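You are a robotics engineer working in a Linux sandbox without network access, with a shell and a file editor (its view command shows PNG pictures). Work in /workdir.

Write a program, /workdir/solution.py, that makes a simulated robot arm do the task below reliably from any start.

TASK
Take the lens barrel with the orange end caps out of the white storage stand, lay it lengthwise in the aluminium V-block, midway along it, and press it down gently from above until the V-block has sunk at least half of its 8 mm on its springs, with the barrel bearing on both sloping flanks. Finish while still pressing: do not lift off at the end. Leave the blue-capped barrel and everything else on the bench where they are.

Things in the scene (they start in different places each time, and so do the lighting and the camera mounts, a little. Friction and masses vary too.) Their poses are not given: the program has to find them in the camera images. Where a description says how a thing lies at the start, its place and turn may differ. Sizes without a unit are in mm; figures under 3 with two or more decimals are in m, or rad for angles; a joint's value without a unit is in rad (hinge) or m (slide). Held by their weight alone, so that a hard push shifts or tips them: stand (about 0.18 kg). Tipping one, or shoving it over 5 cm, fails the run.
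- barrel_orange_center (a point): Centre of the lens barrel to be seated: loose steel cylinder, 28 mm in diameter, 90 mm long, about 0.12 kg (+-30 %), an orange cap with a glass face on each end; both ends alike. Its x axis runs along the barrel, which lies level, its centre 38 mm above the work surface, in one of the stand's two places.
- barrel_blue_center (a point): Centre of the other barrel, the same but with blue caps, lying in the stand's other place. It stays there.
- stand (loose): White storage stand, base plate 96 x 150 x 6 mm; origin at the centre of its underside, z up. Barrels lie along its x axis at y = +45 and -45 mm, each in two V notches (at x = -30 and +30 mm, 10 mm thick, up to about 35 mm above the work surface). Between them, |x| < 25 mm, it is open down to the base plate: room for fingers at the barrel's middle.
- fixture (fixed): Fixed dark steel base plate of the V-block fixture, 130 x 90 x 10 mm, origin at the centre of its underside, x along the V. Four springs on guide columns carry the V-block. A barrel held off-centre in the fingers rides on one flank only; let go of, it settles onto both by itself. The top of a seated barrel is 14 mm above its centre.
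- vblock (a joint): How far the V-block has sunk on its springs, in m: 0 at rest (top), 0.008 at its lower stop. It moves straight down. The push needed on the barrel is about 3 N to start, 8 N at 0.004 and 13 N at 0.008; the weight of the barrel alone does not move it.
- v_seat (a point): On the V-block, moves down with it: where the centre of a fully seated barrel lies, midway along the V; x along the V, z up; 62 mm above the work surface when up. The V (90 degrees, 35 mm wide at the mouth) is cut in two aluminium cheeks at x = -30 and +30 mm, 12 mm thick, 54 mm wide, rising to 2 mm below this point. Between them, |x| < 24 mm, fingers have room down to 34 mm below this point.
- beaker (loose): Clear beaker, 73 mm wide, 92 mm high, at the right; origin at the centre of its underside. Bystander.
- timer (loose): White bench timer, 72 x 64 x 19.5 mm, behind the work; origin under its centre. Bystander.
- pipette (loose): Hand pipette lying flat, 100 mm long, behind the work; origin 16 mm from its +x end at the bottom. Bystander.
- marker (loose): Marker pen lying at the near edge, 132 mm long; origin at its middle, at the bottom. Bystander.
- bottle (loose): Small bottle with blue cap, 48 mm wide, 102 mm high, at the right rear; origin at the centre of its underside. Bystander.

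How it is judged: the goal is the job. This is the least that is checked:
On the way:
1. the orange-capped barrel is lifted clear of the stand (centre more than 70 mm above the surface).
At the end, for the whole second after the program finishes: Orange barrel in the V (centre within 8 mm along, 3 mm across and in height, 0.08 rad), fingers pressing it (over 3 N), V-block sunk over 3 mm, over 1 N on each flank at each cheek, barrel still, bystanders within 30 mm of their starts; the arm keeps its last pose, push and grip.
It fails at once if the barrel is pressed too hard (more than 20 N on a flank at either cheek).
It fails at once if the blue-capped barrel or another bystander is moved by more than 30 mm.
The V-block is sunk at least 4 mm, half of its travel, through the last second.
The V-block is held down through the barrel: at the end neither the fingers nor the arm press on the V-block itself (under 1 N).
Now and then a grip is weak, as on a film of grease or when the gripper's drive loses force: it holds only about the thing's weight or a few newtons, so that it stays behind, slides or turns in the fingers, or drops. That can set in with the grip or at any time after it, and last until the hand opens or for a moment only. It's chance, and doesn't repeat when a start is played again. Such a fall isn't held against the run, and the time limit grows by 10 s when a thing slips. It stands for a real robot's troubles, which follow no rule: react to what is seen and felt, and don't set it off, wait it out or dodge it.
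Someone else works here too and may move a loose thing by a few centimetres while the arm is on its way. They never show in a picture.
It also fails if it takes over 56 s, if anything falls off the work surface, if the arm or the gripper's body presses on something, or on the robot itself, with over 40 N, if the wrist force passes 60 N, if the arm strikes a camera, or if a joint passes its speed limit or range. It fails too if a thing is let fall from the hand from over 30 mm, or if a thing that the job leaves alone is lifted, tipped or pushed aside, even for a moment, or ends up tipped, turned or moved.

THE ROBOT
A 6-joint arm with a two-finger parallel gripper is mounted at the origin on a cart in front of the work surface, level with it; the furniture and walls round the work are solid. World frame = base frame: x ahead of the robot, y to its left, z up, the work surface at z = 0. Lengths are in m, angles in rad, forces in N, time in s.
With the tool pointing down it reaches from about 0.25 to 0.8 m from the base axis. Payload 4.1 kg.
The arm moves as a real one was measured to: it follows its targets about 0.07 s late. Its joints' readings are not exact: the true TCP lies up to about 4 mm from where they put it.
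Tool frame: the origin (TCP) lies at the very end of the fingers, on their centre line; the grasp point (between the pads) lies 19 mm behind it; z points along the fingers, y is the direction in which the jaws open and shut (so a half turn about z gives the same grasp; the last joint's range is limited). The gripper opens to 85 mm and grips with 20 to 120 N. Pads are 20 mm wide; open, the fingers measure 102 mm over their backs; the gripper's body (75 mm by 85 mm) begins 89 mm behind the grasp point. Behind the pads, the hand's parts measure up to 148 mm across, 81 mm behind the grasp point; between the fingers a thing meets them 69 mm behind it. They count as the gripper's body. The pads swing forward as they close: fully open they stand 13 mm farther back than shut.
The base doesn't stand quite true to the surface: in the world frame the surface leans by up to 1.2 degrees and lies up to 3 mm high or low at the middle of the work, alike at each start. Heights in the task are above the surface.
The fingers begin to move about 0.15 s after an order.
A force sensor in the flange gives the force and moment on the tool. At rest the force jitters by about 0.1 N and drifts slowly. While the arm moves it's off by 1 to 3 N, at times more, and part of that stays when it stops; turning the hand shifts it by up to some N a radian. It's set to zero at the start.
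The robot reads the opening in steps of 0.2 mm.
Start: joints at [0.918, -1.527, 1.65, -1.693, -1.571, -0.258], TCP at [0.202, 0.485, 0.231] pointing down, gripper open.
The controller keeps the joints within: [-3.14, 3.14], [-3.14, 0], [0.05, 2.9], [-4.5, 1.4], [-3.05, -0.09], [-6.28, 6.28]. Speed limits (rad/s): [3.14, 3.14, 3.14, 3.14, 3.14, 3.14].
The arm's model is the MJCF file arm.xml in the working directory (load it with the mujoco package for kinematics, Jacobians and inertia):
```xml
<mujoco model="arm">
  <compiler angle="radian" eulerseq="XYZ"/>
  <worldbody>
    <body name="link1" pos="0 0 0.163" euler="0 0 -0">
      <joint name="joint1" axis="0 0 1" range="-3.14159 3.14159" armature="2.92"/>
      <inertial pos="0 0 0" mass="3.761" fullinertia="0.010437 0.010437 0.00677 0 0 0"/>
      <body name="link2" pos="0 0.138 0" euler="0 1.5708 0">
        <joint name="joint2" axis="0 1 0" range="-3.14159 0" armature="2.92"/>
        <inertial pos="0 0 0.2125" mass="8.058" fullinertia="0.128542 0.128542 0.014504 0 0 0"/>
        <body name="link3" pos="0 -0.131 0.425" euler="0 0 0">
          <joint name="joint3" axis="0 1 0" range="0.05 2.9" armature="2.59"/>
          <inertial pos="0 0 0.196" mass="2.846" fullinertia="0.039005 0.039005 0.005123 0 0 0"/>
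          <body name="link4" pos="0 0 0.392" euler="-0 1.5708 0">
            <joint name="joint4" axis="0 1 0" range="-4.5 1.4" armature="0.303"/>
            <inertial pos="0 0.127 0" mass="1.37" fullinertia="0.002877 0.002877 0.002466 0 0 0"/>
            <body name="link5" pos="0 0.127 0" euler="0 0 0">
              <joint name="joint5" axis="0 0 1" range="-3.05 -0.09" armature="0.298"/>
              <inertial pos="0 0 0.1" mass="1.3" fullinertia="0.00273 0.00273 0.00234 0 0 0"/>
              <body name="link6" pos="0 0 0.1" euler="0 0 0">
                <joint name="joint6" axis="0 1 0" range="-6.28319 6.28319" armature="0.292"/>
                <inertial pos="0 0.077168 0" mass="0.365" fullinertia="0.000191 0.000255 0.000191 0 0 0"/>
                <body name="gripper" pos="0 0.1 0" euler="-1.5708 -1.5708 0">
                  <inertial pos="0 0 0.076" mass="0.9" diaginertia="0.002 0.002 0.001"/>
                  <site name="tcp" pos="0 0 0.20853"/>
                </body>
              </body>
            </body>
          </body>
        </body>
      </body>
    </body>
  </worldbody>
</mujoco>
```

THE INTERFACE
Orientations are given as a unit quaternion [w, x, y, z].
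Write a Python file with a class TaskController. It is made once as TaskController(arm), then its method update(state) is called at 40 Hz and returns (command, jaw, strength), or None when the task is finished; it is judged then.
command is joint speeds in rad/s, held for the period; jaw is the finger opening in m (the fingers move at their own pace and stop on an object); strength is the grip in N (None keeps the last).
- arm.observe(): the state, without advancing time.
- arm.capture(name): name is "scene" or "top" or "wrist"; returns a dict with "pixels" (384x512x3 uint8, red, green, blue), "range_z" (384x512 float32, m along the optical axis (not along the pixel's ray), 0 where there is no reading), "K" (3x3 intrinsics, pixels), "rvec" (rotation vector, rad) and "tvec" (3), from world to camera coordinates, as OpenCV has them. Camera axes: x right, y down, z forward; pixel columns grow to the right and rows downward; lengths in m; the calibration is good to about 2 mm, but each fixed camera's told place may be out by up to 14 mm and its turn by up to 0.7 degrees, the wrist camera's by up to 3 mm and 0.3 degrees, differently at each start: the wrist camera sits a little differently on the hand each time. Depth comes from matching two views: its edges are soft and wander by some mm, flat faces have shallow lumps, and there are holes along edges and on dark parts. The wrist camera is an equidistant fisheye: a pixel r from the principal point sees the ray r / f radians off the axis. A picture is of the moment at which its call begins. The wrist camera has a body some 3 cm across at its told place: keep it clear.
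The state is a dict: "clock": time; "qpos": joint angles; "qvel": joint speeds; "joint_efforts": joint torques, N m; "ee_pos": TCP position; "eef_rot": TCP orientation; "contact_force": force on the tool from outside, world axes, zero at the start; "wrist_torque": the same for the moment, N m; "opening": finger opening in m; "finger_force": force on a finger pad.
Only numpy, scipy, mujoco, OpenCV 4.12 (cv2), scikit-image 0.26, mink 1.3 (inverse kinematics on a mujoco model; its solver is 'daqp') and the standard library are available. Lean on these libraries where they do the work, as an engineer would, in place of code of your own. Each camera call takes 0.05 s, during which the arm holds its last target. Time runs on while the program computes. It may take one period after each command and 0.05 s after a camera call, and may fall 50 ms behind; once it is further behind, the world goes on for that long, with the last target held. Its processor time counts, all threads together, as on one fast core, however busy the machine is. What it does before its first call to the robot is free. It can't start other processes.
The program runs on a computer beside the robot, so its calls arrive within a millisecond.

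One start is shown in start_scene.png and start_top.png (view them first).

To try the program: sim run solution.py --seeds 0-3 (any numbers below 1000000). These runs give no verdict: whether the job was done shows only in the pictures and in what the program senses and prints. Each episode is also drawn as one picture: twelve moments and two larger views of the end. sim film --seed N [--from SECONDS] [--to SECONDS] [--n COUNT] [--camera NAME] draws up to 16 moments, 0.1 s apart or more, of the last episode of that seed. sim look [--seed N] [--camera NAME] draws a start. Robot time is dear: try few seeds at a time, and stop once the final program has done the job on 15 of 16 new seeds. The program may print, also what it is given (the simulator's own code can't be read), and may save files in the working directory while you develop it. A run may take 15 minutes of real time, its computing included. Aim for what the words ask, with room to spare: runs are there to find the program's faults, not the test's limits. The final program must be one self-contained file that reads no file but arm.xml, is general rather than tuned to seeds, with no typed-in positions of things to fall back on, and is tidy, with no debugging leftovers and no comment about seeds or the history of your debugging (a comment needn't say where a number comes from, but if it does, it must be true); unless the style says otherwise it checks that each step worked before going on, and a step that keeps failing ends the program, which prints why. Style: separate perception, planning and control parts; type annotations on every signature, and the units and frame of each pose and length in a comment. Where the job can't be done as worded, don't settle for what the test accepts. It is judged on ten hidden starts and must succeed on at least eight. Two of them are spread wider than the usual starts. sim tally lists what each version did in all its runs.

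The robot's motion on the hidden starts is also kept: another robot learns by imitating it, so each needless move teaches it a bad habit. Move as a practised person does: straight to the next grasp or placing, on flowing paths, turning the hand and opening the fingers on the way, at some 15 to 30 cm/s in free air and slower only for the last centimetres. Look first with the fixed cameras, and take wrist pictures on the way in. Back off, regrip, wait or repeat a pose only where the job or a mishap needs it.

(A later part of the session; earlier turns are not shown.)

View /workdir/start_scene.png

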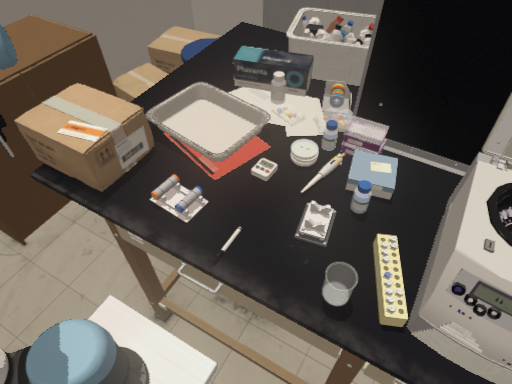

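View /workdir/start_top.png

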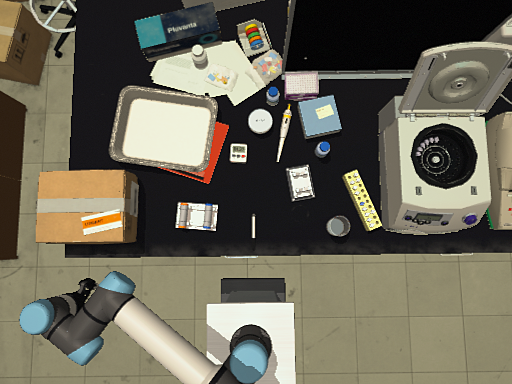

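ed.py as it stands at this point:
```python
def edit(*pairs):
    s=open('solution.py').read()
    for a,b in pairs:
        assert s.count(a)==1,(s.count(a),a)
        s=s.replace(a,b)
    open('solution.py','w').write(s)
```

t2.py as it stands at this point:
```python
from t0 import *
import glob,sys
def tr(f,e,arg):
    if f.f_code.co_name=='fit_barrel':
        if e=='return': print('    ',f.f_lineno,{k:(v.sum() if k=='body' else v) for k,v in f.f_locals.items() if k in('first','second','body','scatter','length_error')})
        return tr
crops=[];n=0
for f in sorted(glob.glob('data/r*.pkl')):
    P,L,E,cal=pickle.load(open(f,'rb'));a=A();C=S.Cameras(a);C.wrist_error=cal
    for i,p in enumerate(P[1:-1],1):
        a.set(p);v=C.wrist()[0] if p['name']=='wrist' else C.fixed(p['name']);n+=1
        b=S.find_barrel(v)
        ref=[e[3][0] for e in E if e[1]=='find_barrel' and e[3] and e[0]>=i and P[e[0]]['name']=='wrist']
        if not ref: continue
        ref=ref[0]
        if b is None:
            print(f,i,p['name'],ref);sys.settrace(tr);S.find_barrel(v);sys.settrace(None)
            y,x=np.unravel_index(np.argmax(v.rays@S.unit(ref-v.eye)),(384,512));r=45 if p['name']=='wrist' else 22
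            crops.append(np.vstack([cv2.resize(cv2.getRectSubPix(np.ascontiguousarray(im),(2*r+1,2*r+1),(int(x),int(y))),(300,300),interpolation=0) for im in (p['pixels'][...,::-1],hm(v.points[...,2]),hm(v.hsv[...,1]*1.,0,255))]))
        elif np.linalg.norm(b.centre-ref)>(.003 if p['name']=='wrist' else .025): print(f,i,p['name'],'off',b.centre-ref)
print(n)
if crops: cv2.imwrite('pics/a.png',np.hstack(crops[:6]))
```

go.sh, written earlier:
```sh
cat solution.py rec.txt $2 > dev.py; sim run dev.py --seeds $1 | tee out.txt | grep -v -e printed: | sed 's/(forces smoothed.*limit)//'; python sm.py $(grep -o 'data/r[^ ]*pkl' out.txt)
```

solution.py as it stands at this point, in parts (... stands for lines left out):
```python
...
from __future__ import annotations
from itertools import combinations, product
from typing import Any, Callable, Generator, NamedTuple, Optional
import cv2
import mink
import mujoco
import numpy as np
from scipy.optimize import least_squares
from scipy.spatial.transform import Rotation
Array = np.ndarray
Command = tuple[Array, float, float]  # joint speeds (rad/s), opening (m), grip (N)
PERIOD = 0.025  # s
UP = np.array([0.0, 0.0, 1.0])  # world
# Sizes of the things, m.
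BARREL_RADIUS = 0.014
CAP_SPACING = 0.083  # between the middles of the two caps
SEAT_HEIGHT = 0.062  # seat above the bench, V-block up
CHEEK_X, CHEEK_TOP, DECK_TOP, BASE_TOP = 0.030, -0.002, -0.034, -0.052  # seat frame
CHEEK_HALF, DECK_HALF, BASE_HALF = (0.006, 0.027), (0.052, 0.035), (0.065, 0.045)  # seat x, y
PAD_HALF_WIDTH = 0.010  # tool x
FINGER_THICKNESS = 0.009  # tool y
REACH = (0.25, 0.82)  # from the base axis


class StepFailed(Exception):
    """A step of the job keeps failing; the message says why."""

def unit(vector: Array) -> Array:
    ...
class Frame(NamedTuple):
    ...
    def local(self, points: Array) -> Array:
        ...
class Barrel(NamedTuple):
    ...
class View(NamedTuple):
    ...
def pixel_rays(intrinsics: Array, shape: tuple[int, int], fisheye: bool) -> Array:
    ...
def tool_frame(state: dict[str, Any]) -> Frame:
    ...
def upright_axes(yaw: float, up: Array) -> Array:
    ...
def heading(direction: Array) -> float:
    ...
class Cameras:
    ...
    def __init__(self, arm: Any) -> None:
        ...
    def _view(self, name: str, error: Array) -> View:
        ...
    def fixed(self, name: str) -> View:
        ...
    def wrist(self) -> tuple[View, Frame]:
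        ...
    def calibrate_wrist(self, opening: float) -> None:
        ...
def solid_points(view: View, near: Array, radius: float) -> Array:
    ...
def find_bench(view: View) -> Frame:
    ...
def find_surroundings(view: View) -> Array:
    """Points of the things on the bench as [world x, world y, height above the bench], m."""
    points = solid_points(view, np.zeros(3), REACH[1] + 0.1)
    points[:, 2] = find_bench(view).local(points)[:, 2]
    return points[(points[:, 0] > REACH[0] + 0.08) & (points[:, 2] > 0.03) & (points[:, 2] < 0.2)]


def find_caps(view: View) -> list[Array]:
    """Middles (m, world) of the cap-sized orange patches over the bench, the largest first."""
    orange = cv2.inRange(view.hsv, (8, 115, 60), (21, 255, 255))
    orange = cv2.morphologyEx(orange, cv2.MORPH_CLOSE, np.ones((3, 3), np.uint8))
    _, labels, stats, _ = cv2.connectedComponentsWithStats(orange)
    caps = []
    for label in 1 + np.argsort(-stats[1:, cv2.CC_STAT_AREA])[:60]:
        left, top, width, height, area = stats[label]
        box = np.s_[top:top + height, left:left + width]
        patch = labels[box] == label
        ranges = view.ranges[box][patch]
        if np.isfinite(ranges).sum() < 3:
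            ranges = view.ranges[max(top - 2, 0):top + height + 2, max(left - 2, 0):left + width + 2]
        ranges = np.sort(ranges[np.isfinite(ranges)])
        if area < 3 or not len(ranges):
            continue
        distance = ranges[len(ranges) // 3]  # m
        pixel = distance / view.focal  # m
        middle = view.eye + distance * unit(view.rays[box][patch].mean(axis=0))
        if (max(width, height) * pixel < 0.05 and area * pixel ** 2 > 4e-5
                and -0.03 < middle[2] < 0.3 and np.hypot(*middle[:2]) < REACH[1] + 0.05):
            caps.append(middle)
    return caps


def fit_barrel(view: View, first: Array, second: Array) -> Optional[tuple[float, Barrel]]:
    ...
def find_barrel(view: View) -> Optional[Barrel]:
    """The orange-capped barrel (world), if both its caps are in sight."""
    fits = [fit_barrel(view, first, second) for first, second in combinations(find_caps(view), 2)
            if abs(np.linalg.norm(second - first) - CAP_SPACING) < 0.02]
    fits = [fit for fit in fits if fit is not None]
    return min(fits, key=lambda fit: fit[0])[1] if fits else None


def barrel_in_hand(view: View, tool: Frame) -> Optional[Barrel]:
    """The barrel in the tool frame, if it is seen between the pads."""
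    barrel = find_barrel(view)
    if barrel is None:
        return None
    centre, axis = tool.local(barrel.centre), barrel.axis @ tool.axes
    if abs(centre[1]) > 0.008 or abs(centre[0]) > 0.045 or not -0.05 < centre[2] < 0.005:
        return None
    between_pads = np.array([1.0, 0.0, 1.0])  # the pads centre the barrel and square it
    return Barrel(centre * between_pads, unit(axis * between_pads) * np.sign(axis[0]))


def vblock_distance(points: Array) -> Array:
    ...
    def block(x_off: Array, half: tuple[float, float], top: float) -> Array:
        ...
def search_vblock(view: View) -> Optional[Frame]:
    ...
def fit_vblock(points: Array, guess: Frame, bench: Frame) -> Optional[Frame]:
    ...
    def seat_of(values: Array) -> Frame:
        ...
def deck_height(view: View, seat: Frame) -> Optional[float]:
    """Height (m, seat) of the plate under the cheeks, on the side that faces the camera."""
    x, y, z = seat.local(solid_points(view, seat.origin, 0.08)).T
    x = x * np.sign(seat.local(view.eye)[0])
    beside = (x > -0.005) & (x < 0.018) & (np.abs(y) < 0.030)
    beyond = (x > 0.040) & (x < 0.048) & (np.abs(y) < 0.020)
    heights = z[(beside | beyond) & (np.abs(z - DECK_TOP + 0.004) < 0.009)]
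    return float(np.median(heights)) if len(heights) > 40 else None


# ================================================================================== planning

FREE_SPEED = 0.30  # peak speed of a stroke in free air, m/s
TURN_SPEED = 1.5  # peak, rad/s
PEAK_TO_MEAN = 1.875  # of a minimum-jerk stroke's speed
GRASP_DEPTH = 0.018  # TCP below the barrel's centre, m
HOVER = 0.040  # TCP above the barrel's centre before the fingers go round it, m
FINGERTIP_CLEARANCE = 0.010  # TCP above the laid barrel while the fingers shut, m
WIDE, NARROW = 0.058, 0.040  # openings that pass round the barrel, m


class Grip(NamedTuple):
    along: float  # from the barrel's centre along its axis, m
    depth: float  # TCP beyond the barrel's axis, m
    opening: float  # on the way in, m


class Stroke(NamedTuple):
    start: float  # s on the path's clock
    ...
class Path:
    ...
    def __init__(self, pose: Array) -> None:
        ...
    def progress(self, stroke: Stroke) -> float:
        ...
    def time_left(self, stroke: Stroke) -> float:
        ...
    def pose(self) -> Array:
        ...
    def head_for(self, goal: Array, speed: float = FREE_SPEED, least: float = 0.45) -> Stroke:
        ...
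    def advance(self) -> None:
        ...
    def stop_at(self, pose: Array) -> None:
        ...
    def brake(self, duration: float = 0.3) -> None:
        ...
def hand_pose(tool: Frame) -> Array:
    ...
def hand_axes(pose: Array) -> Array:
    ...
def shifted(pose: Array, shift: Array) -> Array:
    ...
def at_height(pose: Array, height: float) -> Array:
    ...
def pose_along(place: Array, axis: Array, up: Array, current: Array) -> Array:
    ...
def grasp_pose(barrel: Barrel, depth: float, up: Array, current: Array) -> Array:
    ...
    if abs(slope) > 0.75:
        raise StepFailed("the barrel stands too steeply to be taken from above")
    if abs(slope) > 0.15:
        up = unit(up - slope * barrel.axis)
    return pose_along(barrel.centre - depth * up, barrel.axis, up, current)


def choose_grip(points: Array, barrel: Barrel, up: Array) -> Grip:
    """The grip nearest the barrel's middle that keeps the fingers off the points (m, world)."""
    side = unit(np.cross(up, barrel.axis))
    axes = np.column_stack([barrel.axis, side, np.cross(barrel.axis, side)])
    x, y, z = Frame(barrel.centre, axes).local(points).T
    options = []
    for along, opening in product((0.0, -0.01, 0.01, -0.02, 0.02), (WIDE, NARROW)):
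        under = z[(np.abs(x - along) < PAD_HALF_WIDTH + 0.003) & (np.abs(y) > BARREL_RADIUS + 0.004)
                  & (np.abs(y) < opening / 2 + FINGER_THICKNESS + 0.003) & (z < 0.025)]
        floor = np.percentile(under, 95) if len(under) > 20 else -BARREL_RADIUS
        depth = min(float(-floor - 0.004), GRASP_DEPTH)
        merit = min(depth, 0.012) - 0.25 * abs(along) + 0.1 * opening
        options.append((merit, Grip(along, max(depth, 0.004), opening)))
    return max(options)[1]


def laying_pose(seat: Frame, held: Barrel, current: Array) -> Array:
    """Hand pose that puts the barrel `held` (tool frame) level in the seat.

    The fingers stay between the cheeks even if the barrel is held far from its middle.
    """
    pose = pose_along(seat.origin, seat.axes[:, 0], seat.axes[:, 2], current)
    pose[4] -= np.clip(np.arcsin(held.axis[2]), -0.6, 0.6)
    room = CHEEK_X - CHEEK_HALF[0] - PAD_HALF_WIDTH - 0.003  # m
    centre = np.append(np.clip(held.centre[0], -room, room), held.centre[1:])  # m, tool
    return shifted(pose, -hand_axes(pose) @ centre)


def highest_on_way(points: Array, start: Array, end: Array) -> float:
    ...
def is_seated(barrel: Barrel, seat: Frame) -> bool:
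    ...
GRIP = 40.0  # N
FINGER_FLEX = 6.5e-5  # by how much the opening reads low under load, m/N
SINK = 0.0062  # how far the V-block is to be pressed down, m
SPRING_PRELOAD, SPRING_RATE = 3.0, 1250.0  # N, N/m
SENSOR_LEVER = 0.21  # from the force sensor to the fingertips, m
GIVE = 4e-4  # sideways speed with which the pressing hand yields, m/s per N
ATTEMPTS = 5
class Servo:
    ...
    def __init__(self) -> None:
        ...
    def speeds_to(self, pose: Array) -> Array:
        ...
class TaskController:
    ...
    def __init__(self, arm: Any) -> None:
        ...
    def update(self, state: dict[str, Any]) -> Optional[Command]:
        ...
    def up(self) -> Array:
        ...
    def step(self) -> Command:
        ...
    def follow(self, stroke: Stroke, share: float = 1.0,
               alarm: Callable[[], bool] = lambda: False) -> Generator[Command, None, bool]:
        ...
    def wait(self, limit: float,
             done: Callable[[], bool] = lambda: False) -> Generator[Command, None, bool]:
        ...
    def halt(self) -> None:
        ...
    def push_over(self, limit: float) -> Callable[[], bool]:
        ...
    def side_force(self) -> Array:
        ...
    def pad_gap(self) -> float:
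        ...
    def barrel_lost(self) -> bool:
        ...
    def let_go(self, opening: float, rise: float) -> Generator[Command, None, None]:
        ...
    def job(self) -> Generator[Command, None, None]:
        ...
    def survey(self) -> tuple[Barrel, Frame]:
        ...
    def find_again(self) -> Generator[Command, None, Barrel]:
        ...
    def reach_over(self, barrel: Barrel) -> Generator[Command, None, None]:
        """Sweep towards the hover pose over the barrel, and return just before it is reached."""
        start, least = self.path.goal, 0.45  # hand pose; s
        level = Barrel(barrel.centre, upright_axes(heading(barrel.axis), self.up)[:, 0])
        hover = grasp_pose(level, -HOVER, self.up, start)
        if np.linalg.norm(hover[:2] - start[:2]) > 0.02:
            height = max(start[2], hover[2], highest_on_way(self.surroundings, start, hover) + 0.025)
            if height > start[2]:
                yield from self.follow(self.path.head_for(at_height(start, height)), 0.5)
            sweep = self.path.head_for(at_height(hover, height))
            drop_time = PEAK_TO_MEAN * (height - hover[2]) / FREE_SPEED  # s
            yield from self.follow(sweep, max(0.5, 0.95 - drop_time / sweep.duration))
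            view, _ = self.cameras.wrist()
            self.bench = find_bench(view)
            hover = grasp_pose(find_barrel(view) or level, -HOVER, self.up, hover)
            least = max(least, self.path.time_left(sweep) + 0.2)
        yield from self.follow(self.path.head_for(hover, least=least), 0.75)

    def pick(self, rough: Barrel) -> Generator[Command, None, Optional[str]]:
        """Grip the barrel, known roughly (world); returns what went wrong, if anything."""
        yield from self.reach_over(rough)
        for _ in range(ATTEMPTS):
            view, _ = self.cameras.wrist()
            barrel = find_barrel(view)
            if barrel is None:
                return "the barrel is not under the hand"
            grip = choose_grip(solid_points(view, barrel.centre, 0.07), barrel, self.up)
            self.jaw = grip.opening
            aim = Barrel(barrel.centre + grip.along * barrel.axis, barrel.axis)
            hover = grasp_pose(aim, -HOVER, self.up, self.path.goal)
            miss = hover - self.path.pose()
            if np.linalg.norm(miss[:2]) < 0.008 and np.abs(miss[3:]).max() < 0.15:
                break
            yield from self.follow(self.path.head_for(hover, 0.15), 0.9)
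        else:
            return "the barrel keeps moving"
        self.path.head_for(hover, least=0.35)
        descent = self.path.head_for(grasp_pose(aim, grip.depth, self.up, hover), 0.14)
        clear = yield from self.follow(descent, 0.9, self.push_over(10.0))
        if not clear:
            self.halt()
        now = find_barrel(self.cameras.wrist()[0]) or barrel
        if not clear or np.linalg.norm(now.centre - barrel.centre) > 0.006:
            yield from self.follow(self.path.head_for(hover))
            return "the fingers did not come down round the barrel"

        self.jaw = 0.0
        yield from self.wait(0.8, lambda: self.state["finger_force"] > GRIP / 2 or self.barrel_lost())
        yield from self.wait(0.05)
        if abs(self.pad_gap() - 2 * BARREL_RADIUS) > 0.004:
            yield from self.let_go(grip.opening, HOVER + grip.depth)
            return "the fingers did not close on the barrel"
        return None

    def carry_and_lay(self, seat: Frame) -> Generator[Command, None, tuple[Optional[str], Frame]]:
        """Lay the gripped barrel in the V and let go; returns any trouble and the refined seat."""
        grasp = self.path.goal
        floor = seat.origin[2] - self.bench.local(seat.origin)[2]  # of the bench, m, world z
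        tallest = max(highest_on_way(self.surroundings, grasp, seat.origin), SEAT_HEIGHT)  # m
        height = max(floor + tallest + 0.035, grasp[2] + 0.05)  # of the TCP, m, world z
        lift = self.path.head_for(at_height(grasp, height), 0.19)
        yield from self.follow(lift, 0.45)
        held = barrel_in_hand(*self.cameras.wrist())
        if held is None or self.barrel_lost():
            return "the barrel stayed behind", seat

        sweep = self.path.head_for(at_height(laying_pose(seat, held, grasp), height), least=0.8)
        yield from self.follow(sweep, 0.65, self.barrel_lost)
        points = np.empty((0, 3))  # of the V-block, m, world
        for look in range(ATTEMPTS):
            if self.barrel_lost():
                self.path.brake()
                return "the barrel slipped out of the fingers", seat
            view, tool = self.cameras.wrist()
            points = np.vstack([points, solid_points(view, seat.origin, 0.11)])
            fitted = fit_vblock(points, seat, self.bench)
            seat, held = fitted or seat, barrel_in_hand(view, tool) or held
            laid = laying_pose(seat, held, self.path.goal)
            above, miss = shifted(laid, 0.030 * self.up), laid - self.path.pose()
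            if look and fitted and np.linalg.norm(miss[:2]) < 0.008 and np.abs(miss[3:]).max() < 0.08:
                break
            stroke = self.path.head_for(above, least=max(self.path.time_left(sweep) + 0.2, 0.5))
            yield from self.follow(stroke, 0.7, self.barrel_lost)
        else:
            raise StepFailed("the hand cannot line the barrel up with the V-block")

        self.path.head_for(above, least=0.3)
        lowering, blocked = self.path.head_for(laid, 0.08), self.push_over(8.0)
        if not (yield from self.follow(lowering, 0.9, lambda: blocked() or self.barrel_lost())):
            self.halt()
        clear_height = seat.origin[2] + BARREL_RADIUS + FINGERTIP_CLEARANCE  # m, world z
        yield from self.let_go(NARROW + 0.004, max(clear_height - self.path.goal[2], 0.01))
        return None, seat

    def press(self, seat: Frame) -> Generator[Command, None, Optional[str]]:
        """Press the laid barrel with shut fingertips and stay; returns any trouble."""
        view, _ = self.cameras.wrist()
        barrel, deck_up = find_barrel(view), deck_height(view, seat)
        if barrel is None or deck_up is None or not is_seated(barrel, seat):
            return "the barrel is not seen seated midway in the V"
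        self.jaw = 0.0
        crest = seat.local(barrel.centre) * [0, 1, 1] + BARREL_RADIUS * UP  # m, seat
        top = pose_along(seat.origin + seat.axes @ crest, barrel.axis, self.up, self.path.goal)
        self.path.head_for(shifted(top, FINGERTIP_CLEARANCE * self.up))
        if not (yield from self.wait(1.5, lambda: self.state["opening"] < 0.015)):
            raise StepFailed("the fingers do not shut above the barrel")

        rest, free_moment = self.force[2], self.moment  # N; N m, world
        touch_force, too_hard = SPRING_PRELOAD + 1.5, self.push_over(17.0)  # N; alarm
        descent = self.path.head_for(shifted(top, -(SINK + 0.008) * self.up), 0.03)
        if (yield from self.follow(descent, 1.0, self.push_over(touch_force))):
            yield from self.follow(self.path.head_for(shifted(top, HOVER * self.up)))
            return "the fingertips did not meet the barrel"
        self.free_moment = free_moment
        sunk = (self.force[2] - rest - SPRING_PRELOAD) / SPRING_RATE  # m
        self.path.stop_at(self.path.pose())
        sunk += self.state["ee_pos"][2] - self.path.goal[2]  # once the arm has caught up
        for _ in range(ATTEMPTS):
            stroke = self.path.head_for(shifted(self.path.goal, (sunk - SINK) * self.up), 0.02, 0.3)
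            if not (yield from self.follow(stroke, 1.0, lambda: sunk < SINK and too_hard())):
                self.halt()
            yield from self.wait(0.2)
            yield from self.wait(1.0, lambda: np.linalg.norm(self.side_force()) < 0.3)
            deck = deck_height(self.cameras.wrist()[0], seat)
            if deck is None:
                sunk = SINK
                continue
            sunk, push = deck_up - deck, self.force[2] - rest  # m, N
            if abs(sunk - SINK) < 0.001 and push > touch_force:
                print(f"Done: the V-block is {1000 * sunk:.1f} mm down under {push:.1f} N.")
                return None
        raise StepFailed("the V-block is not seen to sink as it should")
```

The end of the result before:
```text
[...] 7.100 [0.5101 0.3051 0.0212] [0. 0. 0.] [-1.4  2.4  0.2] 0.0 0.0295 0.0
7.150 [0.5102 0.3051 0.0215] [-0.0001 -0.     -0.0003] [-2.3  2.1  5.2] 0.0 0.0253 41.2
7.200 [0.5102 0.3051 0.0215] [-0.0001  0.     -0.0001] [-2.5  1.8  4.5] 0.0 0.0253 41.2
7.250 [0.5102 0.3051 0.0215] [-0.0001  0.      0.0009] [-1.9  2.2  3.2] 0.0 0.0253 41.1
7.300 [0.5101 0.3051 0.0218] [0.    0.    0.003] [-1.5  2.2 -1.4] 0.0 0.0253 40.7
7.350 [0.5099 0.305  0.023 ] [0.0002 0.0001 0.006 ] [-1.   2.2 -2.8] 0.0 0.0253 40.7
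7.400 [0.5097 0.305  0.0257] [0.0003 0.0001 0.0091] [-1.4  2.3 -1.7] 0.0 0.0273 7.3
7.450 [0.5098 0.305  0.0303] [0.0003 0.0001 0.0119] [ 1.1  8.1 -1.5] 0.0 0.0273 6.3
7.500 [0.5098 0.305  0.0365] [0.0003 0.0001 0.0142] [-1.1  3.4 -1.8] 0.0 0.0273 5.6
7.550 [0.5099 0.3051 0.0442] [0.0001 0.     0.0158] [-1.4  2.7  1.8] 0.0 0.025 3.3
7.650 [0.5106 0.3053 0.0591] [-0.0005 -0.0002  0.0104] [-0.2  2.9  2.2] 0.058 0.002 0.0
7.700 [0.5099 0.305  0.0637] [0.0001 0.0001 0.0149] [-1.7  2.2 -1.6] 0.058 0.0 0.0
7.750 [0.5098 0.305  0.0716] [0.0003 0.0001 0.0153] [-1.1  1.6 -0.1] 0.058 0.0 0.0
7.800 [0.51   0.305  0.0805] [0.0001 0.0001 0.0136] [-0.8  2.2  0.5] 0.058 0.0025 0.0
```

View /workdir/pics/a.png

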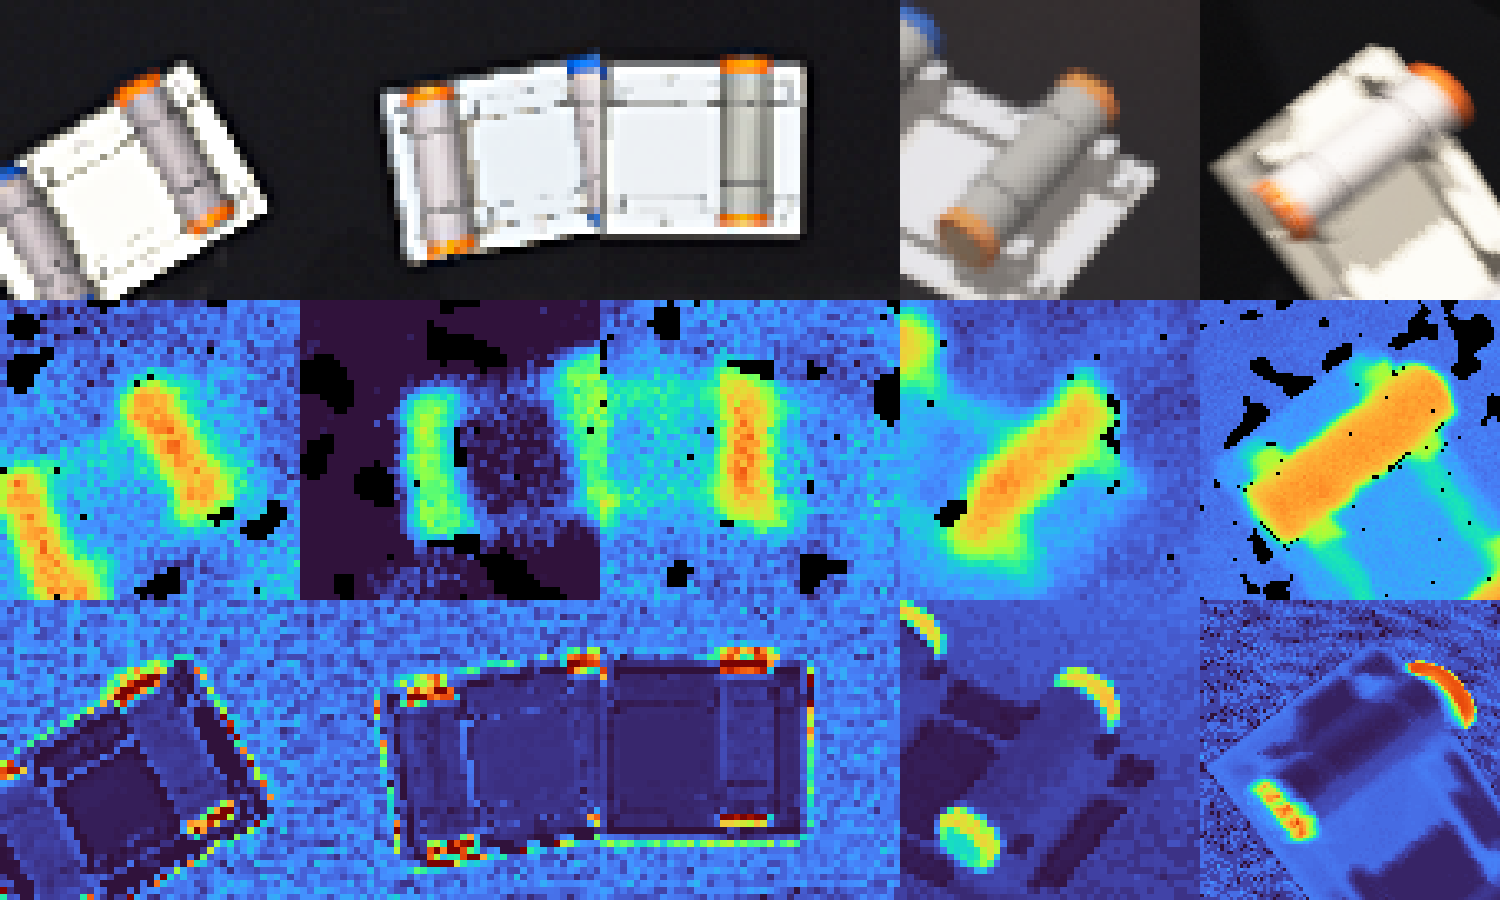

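```bash
cd /workdir; python - <<'E'
from ed import edit
s=open('solution.py').read()
def between(a,b): return s[s.index(a):s.index(b)]
edit((between("def find_caps","def barrel_in_hand"),'''def find_caps(view: View, saturation: int) -> list[Array]:
    """Middles (m, world) of the cap-sized orange patches over the bench, the most orange first."""
    orange = cv2.inRange(view.hsv, (8, saturation, 60), (21, 255, 255))
    orange = cv2.morphologyEx(orange, cv2.MORPH_CLOSE, np.ones((3, 3), np.uint8))
    _, labels, stats, _ = cv2.connectedComponentsWithStats(orange)
    caps = []
    for label in 1 + np.argsort(-stats[1:, cv2.CC_STAT_AREA])[:100]:
        left, top, width, height, area = stats[label]
        box = np.s_[top:top + height, left:left + width]
        patch = labels[box] == label
        ranges = view.ranges[box][patch]
        if np.isfinite(ranges).sum() < 40:
            ranges = view.ranges[max(top - 2, 0):top + height + 2, max(left - 2, 0):left + width + 2]
        ranges = np.sort(ranges[np.isfinite(ranges)])
        if area < 3 or not len(ranges):
            continue
        distance = ranges[len(ranges) // 6]  # m
        pixel = distance / view.focal  # m
        middle = view.eye + distance * unit(view.rays[box][patch].mean(axis=0))
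        if (max(width, height) * pixel < 0.05 and area * pixel ** 2 > 4e-5
                and -0.03 < middle[2] < 0.3 and np.hypot(*middle[:2]) < REACH[1] + 0.05):
            caps.append((np.sum((view.hsv[box][patch][:, 1] / 255) ** 3) * pixel ** 2, middle))
    return [middle for _, middle in sorted(caps, key=lambda cap: -cap[0])[:10]]


def fit_barrel(view: View, first: Array, second: Array) -> Optional[Barrel]:
    """The barrel (world) between two caps (m, world); None if there is none.

    The caps' rays fix the plane that holds the axis; the depth of the body places it in that plane.
    """
    slack = 0.01 * np.linalg.norm(first - view.eye)  # depth coarsens with distance, m
    along = unit(second - first)
    side = unit(np.cross(first - view.eye, along))
    frame = Frame((first + second) / 2, np.column_stack([along, side, np.cross(side, along)]))
    offsets = view.points - frame.origin.astype(np.float32)
    close = np.einsum("ijk,ijk->ij", offsets, offsets) < 0.05 ** 2
    x, y, z = frame.local(view.points[close & (view.hsv[..., 1] < 80)]).T  # z towards the camera
    body = (np.abs(x) < 0.033) & (np.abs(y) < 0.55 * BARREL_RADIUS) & (np.abs(z) < 0.014 + slack)
    if body.sum() < 15 or np.count_nonzero(np.histogram(x[body], 6, (-0.033, 0.033))[0]) < 5:
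        return None
    on_axis = np.column_stack([x[body], z[body] - np.sqrt(BARREL_RADIUS ** 2 - y[body] ** 2)])
    dx, dz, x0, z0 = cv2.fitLine(on_axis, cv2.DIST_HUBER, 0.001, 1e-5, 1e-4).ravel()
    scatter = np.median(np.abs((on_axis - [x0, z0]) @ [-dz, dx]))
    off_axis = ((z - z0) * dx - (x - x0) * dz) * np.sign(dx)
    flush = (np.abs(x) < 0.033) & (np.abs(off_axis - BARREL_RADIUS) < 0.005)
    flat = min(np.sum(flush & (y > 0.02)), np.sum(flush & (y < -0.02))) > 0.4 * body.sum()
    outward = frame.axes @ [-dz, 0.0, dx] * np.sign(dx)
    bulge = np.pi / 4 * BARREL_RADIUS * outward  # from the axis to the mean visible surface
    surface = frame.origin + frame.axes @ [x0, 0.0, z0] + bulge
    ends = [view.eye + ray * ((surface - view.eye) @ outward) / (ray @ outward) - bulge
            for ray in (first - view.eye, second - view.eye)]
    length_error = abs(np.linalg.norm(ends[1] - ends[0]) - CAP_SPACING)
    if flat or scatter > 0.001 + 0.4 * slack or length_error > 0.010 + slack:
        return None
    return Barrel((ends[0] + ends[1]) / 2, frame.axes @ [dx, 0.0, dz])


def find_barrel(view: View) -> Optional[Barrel]:
    """The orange-capped barrel (world), if both its caps are in sight."""
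    for saturation in (115, 85):  # the lower one is for a hazy picture
        for first, second in combinations(find_caps(view, saturation), 2):
            if abs(np.linalg.norm(second - first) - CAP_SPACING) < 0.03:
                barrel = fit_barrel(view, first, second)
                if barrel:
                    return barrel
    return None


'''),
(between("def choose_grip","def laying_pose"),'''def hover_pose(barrel: Barrel, bench: Frame, current: Array) -> Array:
    """Hand pose over the barrel, clear of the stand and the V-block."""
    height = bench.local(barrel.centre)[2]  # m
    rise = max(HOVER, SEAT_HEIGHT + BARREL_RADIUS - height)  # m
    return grasp_pose(barrel, -rise, bench.axes[:, 2], current)


def choose_grip(points: Array, barrel: Barrel, up: Array) -> Grip:
    """The grip nearest the barrel's middle that keeps the fingers off the points (m, world)."""
    side = unit(np.cross(up, barrel.axis))
    axes = np.column_stack([barrel.axis, side, np.cross(barrel.axis, side)])
    x, y, z = Frame(barrel.centre, axes).local(points).T

    def free_depth(along: float, reach: float, sign: float) -> float:
        """How far beyond the axis (m) a finger can go that takes up `reach` (m) on one side."""
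        under = z[(np.abs(x - along) < PAD_HALF_WIDTH + 0.003) & (z < 0.03)
                  & (sign * y > BARREL_RADIUS + 0.004) & (sign * y < reach)]
        floor = np.percentile(under, 93) if len(under) > 15 else -BARREL_RADIUS
        return min(float(-floor - 0.004), GRASP_DEPTH)

    options = []
    for along, opening in product((0.0, -0.01, 0.01, -0.02, 0.02), (WIDE, NARROW)):
        depth = min(free_depth(along, opening / 2 + FINGER_ROOM, sign) for sign in (-1, 1))
        if depth > 0.005:
            merit = min(depth, 0.012) - 0.25 * abs(along) + 0.1 * opening
            options.append((merit, Grip(along * barrel.axis, depth, opening, None)))
    if options:
        return max(options, key=lambda option: option[0])[1]
    away = side * max((-1, 1), key=lambda sign: free_depth(0.0, WIDE / 2 + FINGER_ROOM, sign))
    return Grip((NARROW / 2 - BARREL_RADIUS + 0.001) * away, -0.005, NARROW, 0.025 * away)


'''),
('''    along: float  # from the barrel's centre along its axis, m
''','''    offset: Array  # of the hand's centre line from the barrel's centre, m, world
'''),
('''    opening: float  # on the way in, m
''','''    opening: float  # on the way in, m
    drag: Optional[Array]  # with no room to grip: how to roll the barrel clear instead, m, world
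'''),
("FINGER_THICKNESS = 0.009  # tool y","FINGER_ROOM = 0.012  # a finger's thickness with some clearance, tool y"),
("grasp_pose(level, -HOVER, self.up, start)","hover_pose(level, self.bench, start)"),
("grasp_pose(find_barrel(view) or level, -HOVER, self.up, hover)","hover_pose(find_barrel(view) or level, self.bench, hover)"),
(between("    def pick(","        self.jaw = 0.0\n        yield from self.wait(0.8"),'''    def roll_clear(self, drag: Array, hover: Array) -> Generator[Command, None, None]:
        """Roll the barrel between the fingertips by `drag` (m, world), and hover over it again."""
        rest = self.force  # N, world
        stroke = self.path.head_for(shifted(self.path.goal, drag), CAREFUL_SPEED)
        if not (yield from self.follow(stroke, 1.0, lambda: np.linalg.norm(self.force - rest) > 6.0)):
            self.halt()
        yield from self.wait(0.3)
        yield from self.follow(self.path.head_for(shifted(hover, drag)), 0.9)

    def pick(self, rough: Barrel) -> Generator[Command, None, Optional[str]]:
        """Grip the barrel, known roughly (world); returns what went wrong, if anything."""
        yield from self.reach_over(rough)
        for _ in range(ATTEMPTS):
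            view, _ = self.cameras.wrist()
            barrel = find_barrel(view)
            if barrel is None:
                return "the barrel is not under the hand"
            grip = choose_grip(solid_points(view, barrel.centre, 0.07), barrel, self.up)
            self.jaw = grip.opening
            aim = Barrel(barrel.centre + grip.offset, barrel.axis)
            hover = hover_pose(aim, self.bench, self.path.goal)
            miss = hover - self.path.pose()
            correction = self.path.head_for(hover, 0.15, 0.35)
            if np.linalg.norm(miss[:2]) > 0.010 or np.abs(miss[3:]).max() > 0.15:
                yield from self.follow(correction, 0.9)
                continue
            speed = 0.14 if grip.depth >= GRASP_DEPTH else CAREFUL_SPEED  # m/s
            descent = self.path.head_for(grasp_pose(aim, grip.depth, self.up, hover), speed)
            clear = yield from self.follow(descent, 0.9, self.push_over(8.0))
            if not clear:
                self.halt()
            now = find_barrel(self.cameras.wrist()[0]) or barrel
            if not clear or np.linalg.norm(now.centre - barrel.centre) > 0.008:
                yield from self.follow(self.path.head_for(hover))
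                return "the fingers did not come down round the barrel"
            if grip.drag is None:
                break
            yield from self.roll_clear(grip.drag, hover)
        else:
            return "the barrel does not lie still with room for the fingers"

'''),
("TURN_SPEED =","CAREFUL_SPEED = 0.05  # the same where the fingers have little room, m/s\nTURN_SPEED ="),
("0.08), self.push_over(8.0)","0.08), self.push_over(6.0)"))
E
python t2.py;  bash go.sh 10 drop.txt
```

```text
data/r15188_45.pkl 1 top off [-0.0142  0.0213 -0.0077]
data/r15193_3f.pkl 1 top off [-0.0099  0.0092 -0.0253]
data/r15455_9d.pkl 8 wrist [0.5565 0.0393 0.017 ]
     217 {'first': array([0.5983, 0.0459, 0.0273]), 'second': array([ 0.5336, -0.0039,  0.0512]), 'body': np.int64(388)}
     231 {'first': array([ 0.604 , -0.3795,  0.05  ]), 'second': array([ 0.5332, -0.4319,  0.054 ]), 'body': np.int64(529), 'scatter': np.float64(0.003765560847096142), 'length_error': np.float64(0.014766178190671525)}
     231 {'first': array([ 0.604 , -0.3795,  0.05  ]), 'second': array([ 0.5247, -0.4089,  0.0543]), 'body': np.int64(766), 'scatter': np.float64(0.0032486645425847185), 'length_error': np.float64(0.0006389138334721711)}
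     231 {'first': array([ 0.604 , -0.3795,  0.05  ]), 'second': array([ 0.553 , -0.4249,  0.0528]), 'body': np.int64(540), 'scatter': np.float64(0.0030326535995329586), 'length_error': np.float64(0.013422997043788132)}
     231 {'first': array([ 0.604 , -0.3795,  0.05  ]), 'second': array([ 0.5136, -0.4398,  0.0549]), 'body': np.int64(445), 'scatter': np.float64(0.0036625950928150493), 'length_error': np.float64(0.03733809143383571)}
     231 {'first': array([ 0.5728, -0.4168,  0.0526]), 'second': array([ 0.5136, -0.4398,  0.0549]), 'body': np.int64(433), 'scatter': np.float64(0.003069307567087191), 'length_error': np.float64(0.019132606898545984)}
     217 {'first': array([0.5983, 0.0458, 0.0271]), 'second': array([ 0.5337, -0.0036,  0.0514]), 'body': np.int64(391)}
     231 {'first': array([ 0.604 , -0.3795,  0.05  ]), 'second': array([ 0.5332, -0.4319,  0.054 ]), 'body': np.int64(529), 'scatter': np.float64(0.003765560847096142), 'length_error': np.float64(0.014766178190671525)}
     231 {'first': array([ 0.604 , -0.3795,  0.05  ]), 'second': array([ 0.5247, -0.4089,  0.0543]), 'body': np.int64(766), 'scatter': np.float64(0.0032486645425847185), 'length_error': np.float64(0.0006389138334721711)}
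     231 {'first': array([ 0.604 , -0.3795,  0.05  ]), 'second': array([ 0.553 , -0.4249,  0.0528]), 'body': np.int64(540), 'scatter': np.float64(0.0030326535995329586), 'length_error': np.float64(0.013422997043788132)}
     231 {'first': array([ 0.604 , -0.3795,  0.05  ]), 'second': array([ 0.5136, -0.4398,  0.0549]), 'body': np.int64(445), 'scatter': np.float64(0.0036625950928150493), 'length_error': np.float64(0.03733809143383571)}
     231 {'first': array([ 0.5728, -0.4168,  0.0526]), 'second': array([ 0.5136, -0.4398,  0.0549]), 'body': np.int64(433), 'scatter': np.float64(0.003069307567087191), 'length_error': np.float64(0.019132606898545984)}
data/r15462_63.pkl 2 wrist off [ 0.0007 -0.0041  0.0012]
148
seed 10: ran (20.66 s, 0.11 s of it while the program computed)
  peaks : {'wrist_N': 8.33, 'joint_speed': 0.23}
    inject drop at 5.46 delay 1.25
    5.9 s: the barrel slipped out of the fingers; looking for it again.
    Done: the V-block is 5.5 mm down under 9.4 N.
    data/r16711_e0.pkl t= 19.3083 cal [-2.1 -0.7  0. ]
seed 10 drawn, picture: /workdir/pics/film_17_10.png
1 run
r16711_e0 pics 20 none [] b-seat [ 0.2 -0.3 -0.3] coarse [ -4.   9. -10.] db [16, 1, 0] zbias -0.4 travel 6.0 F [-0.4  0.   9.3] M [0.06 0.01] gripF [-1.2 -0.2  5.1]
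```

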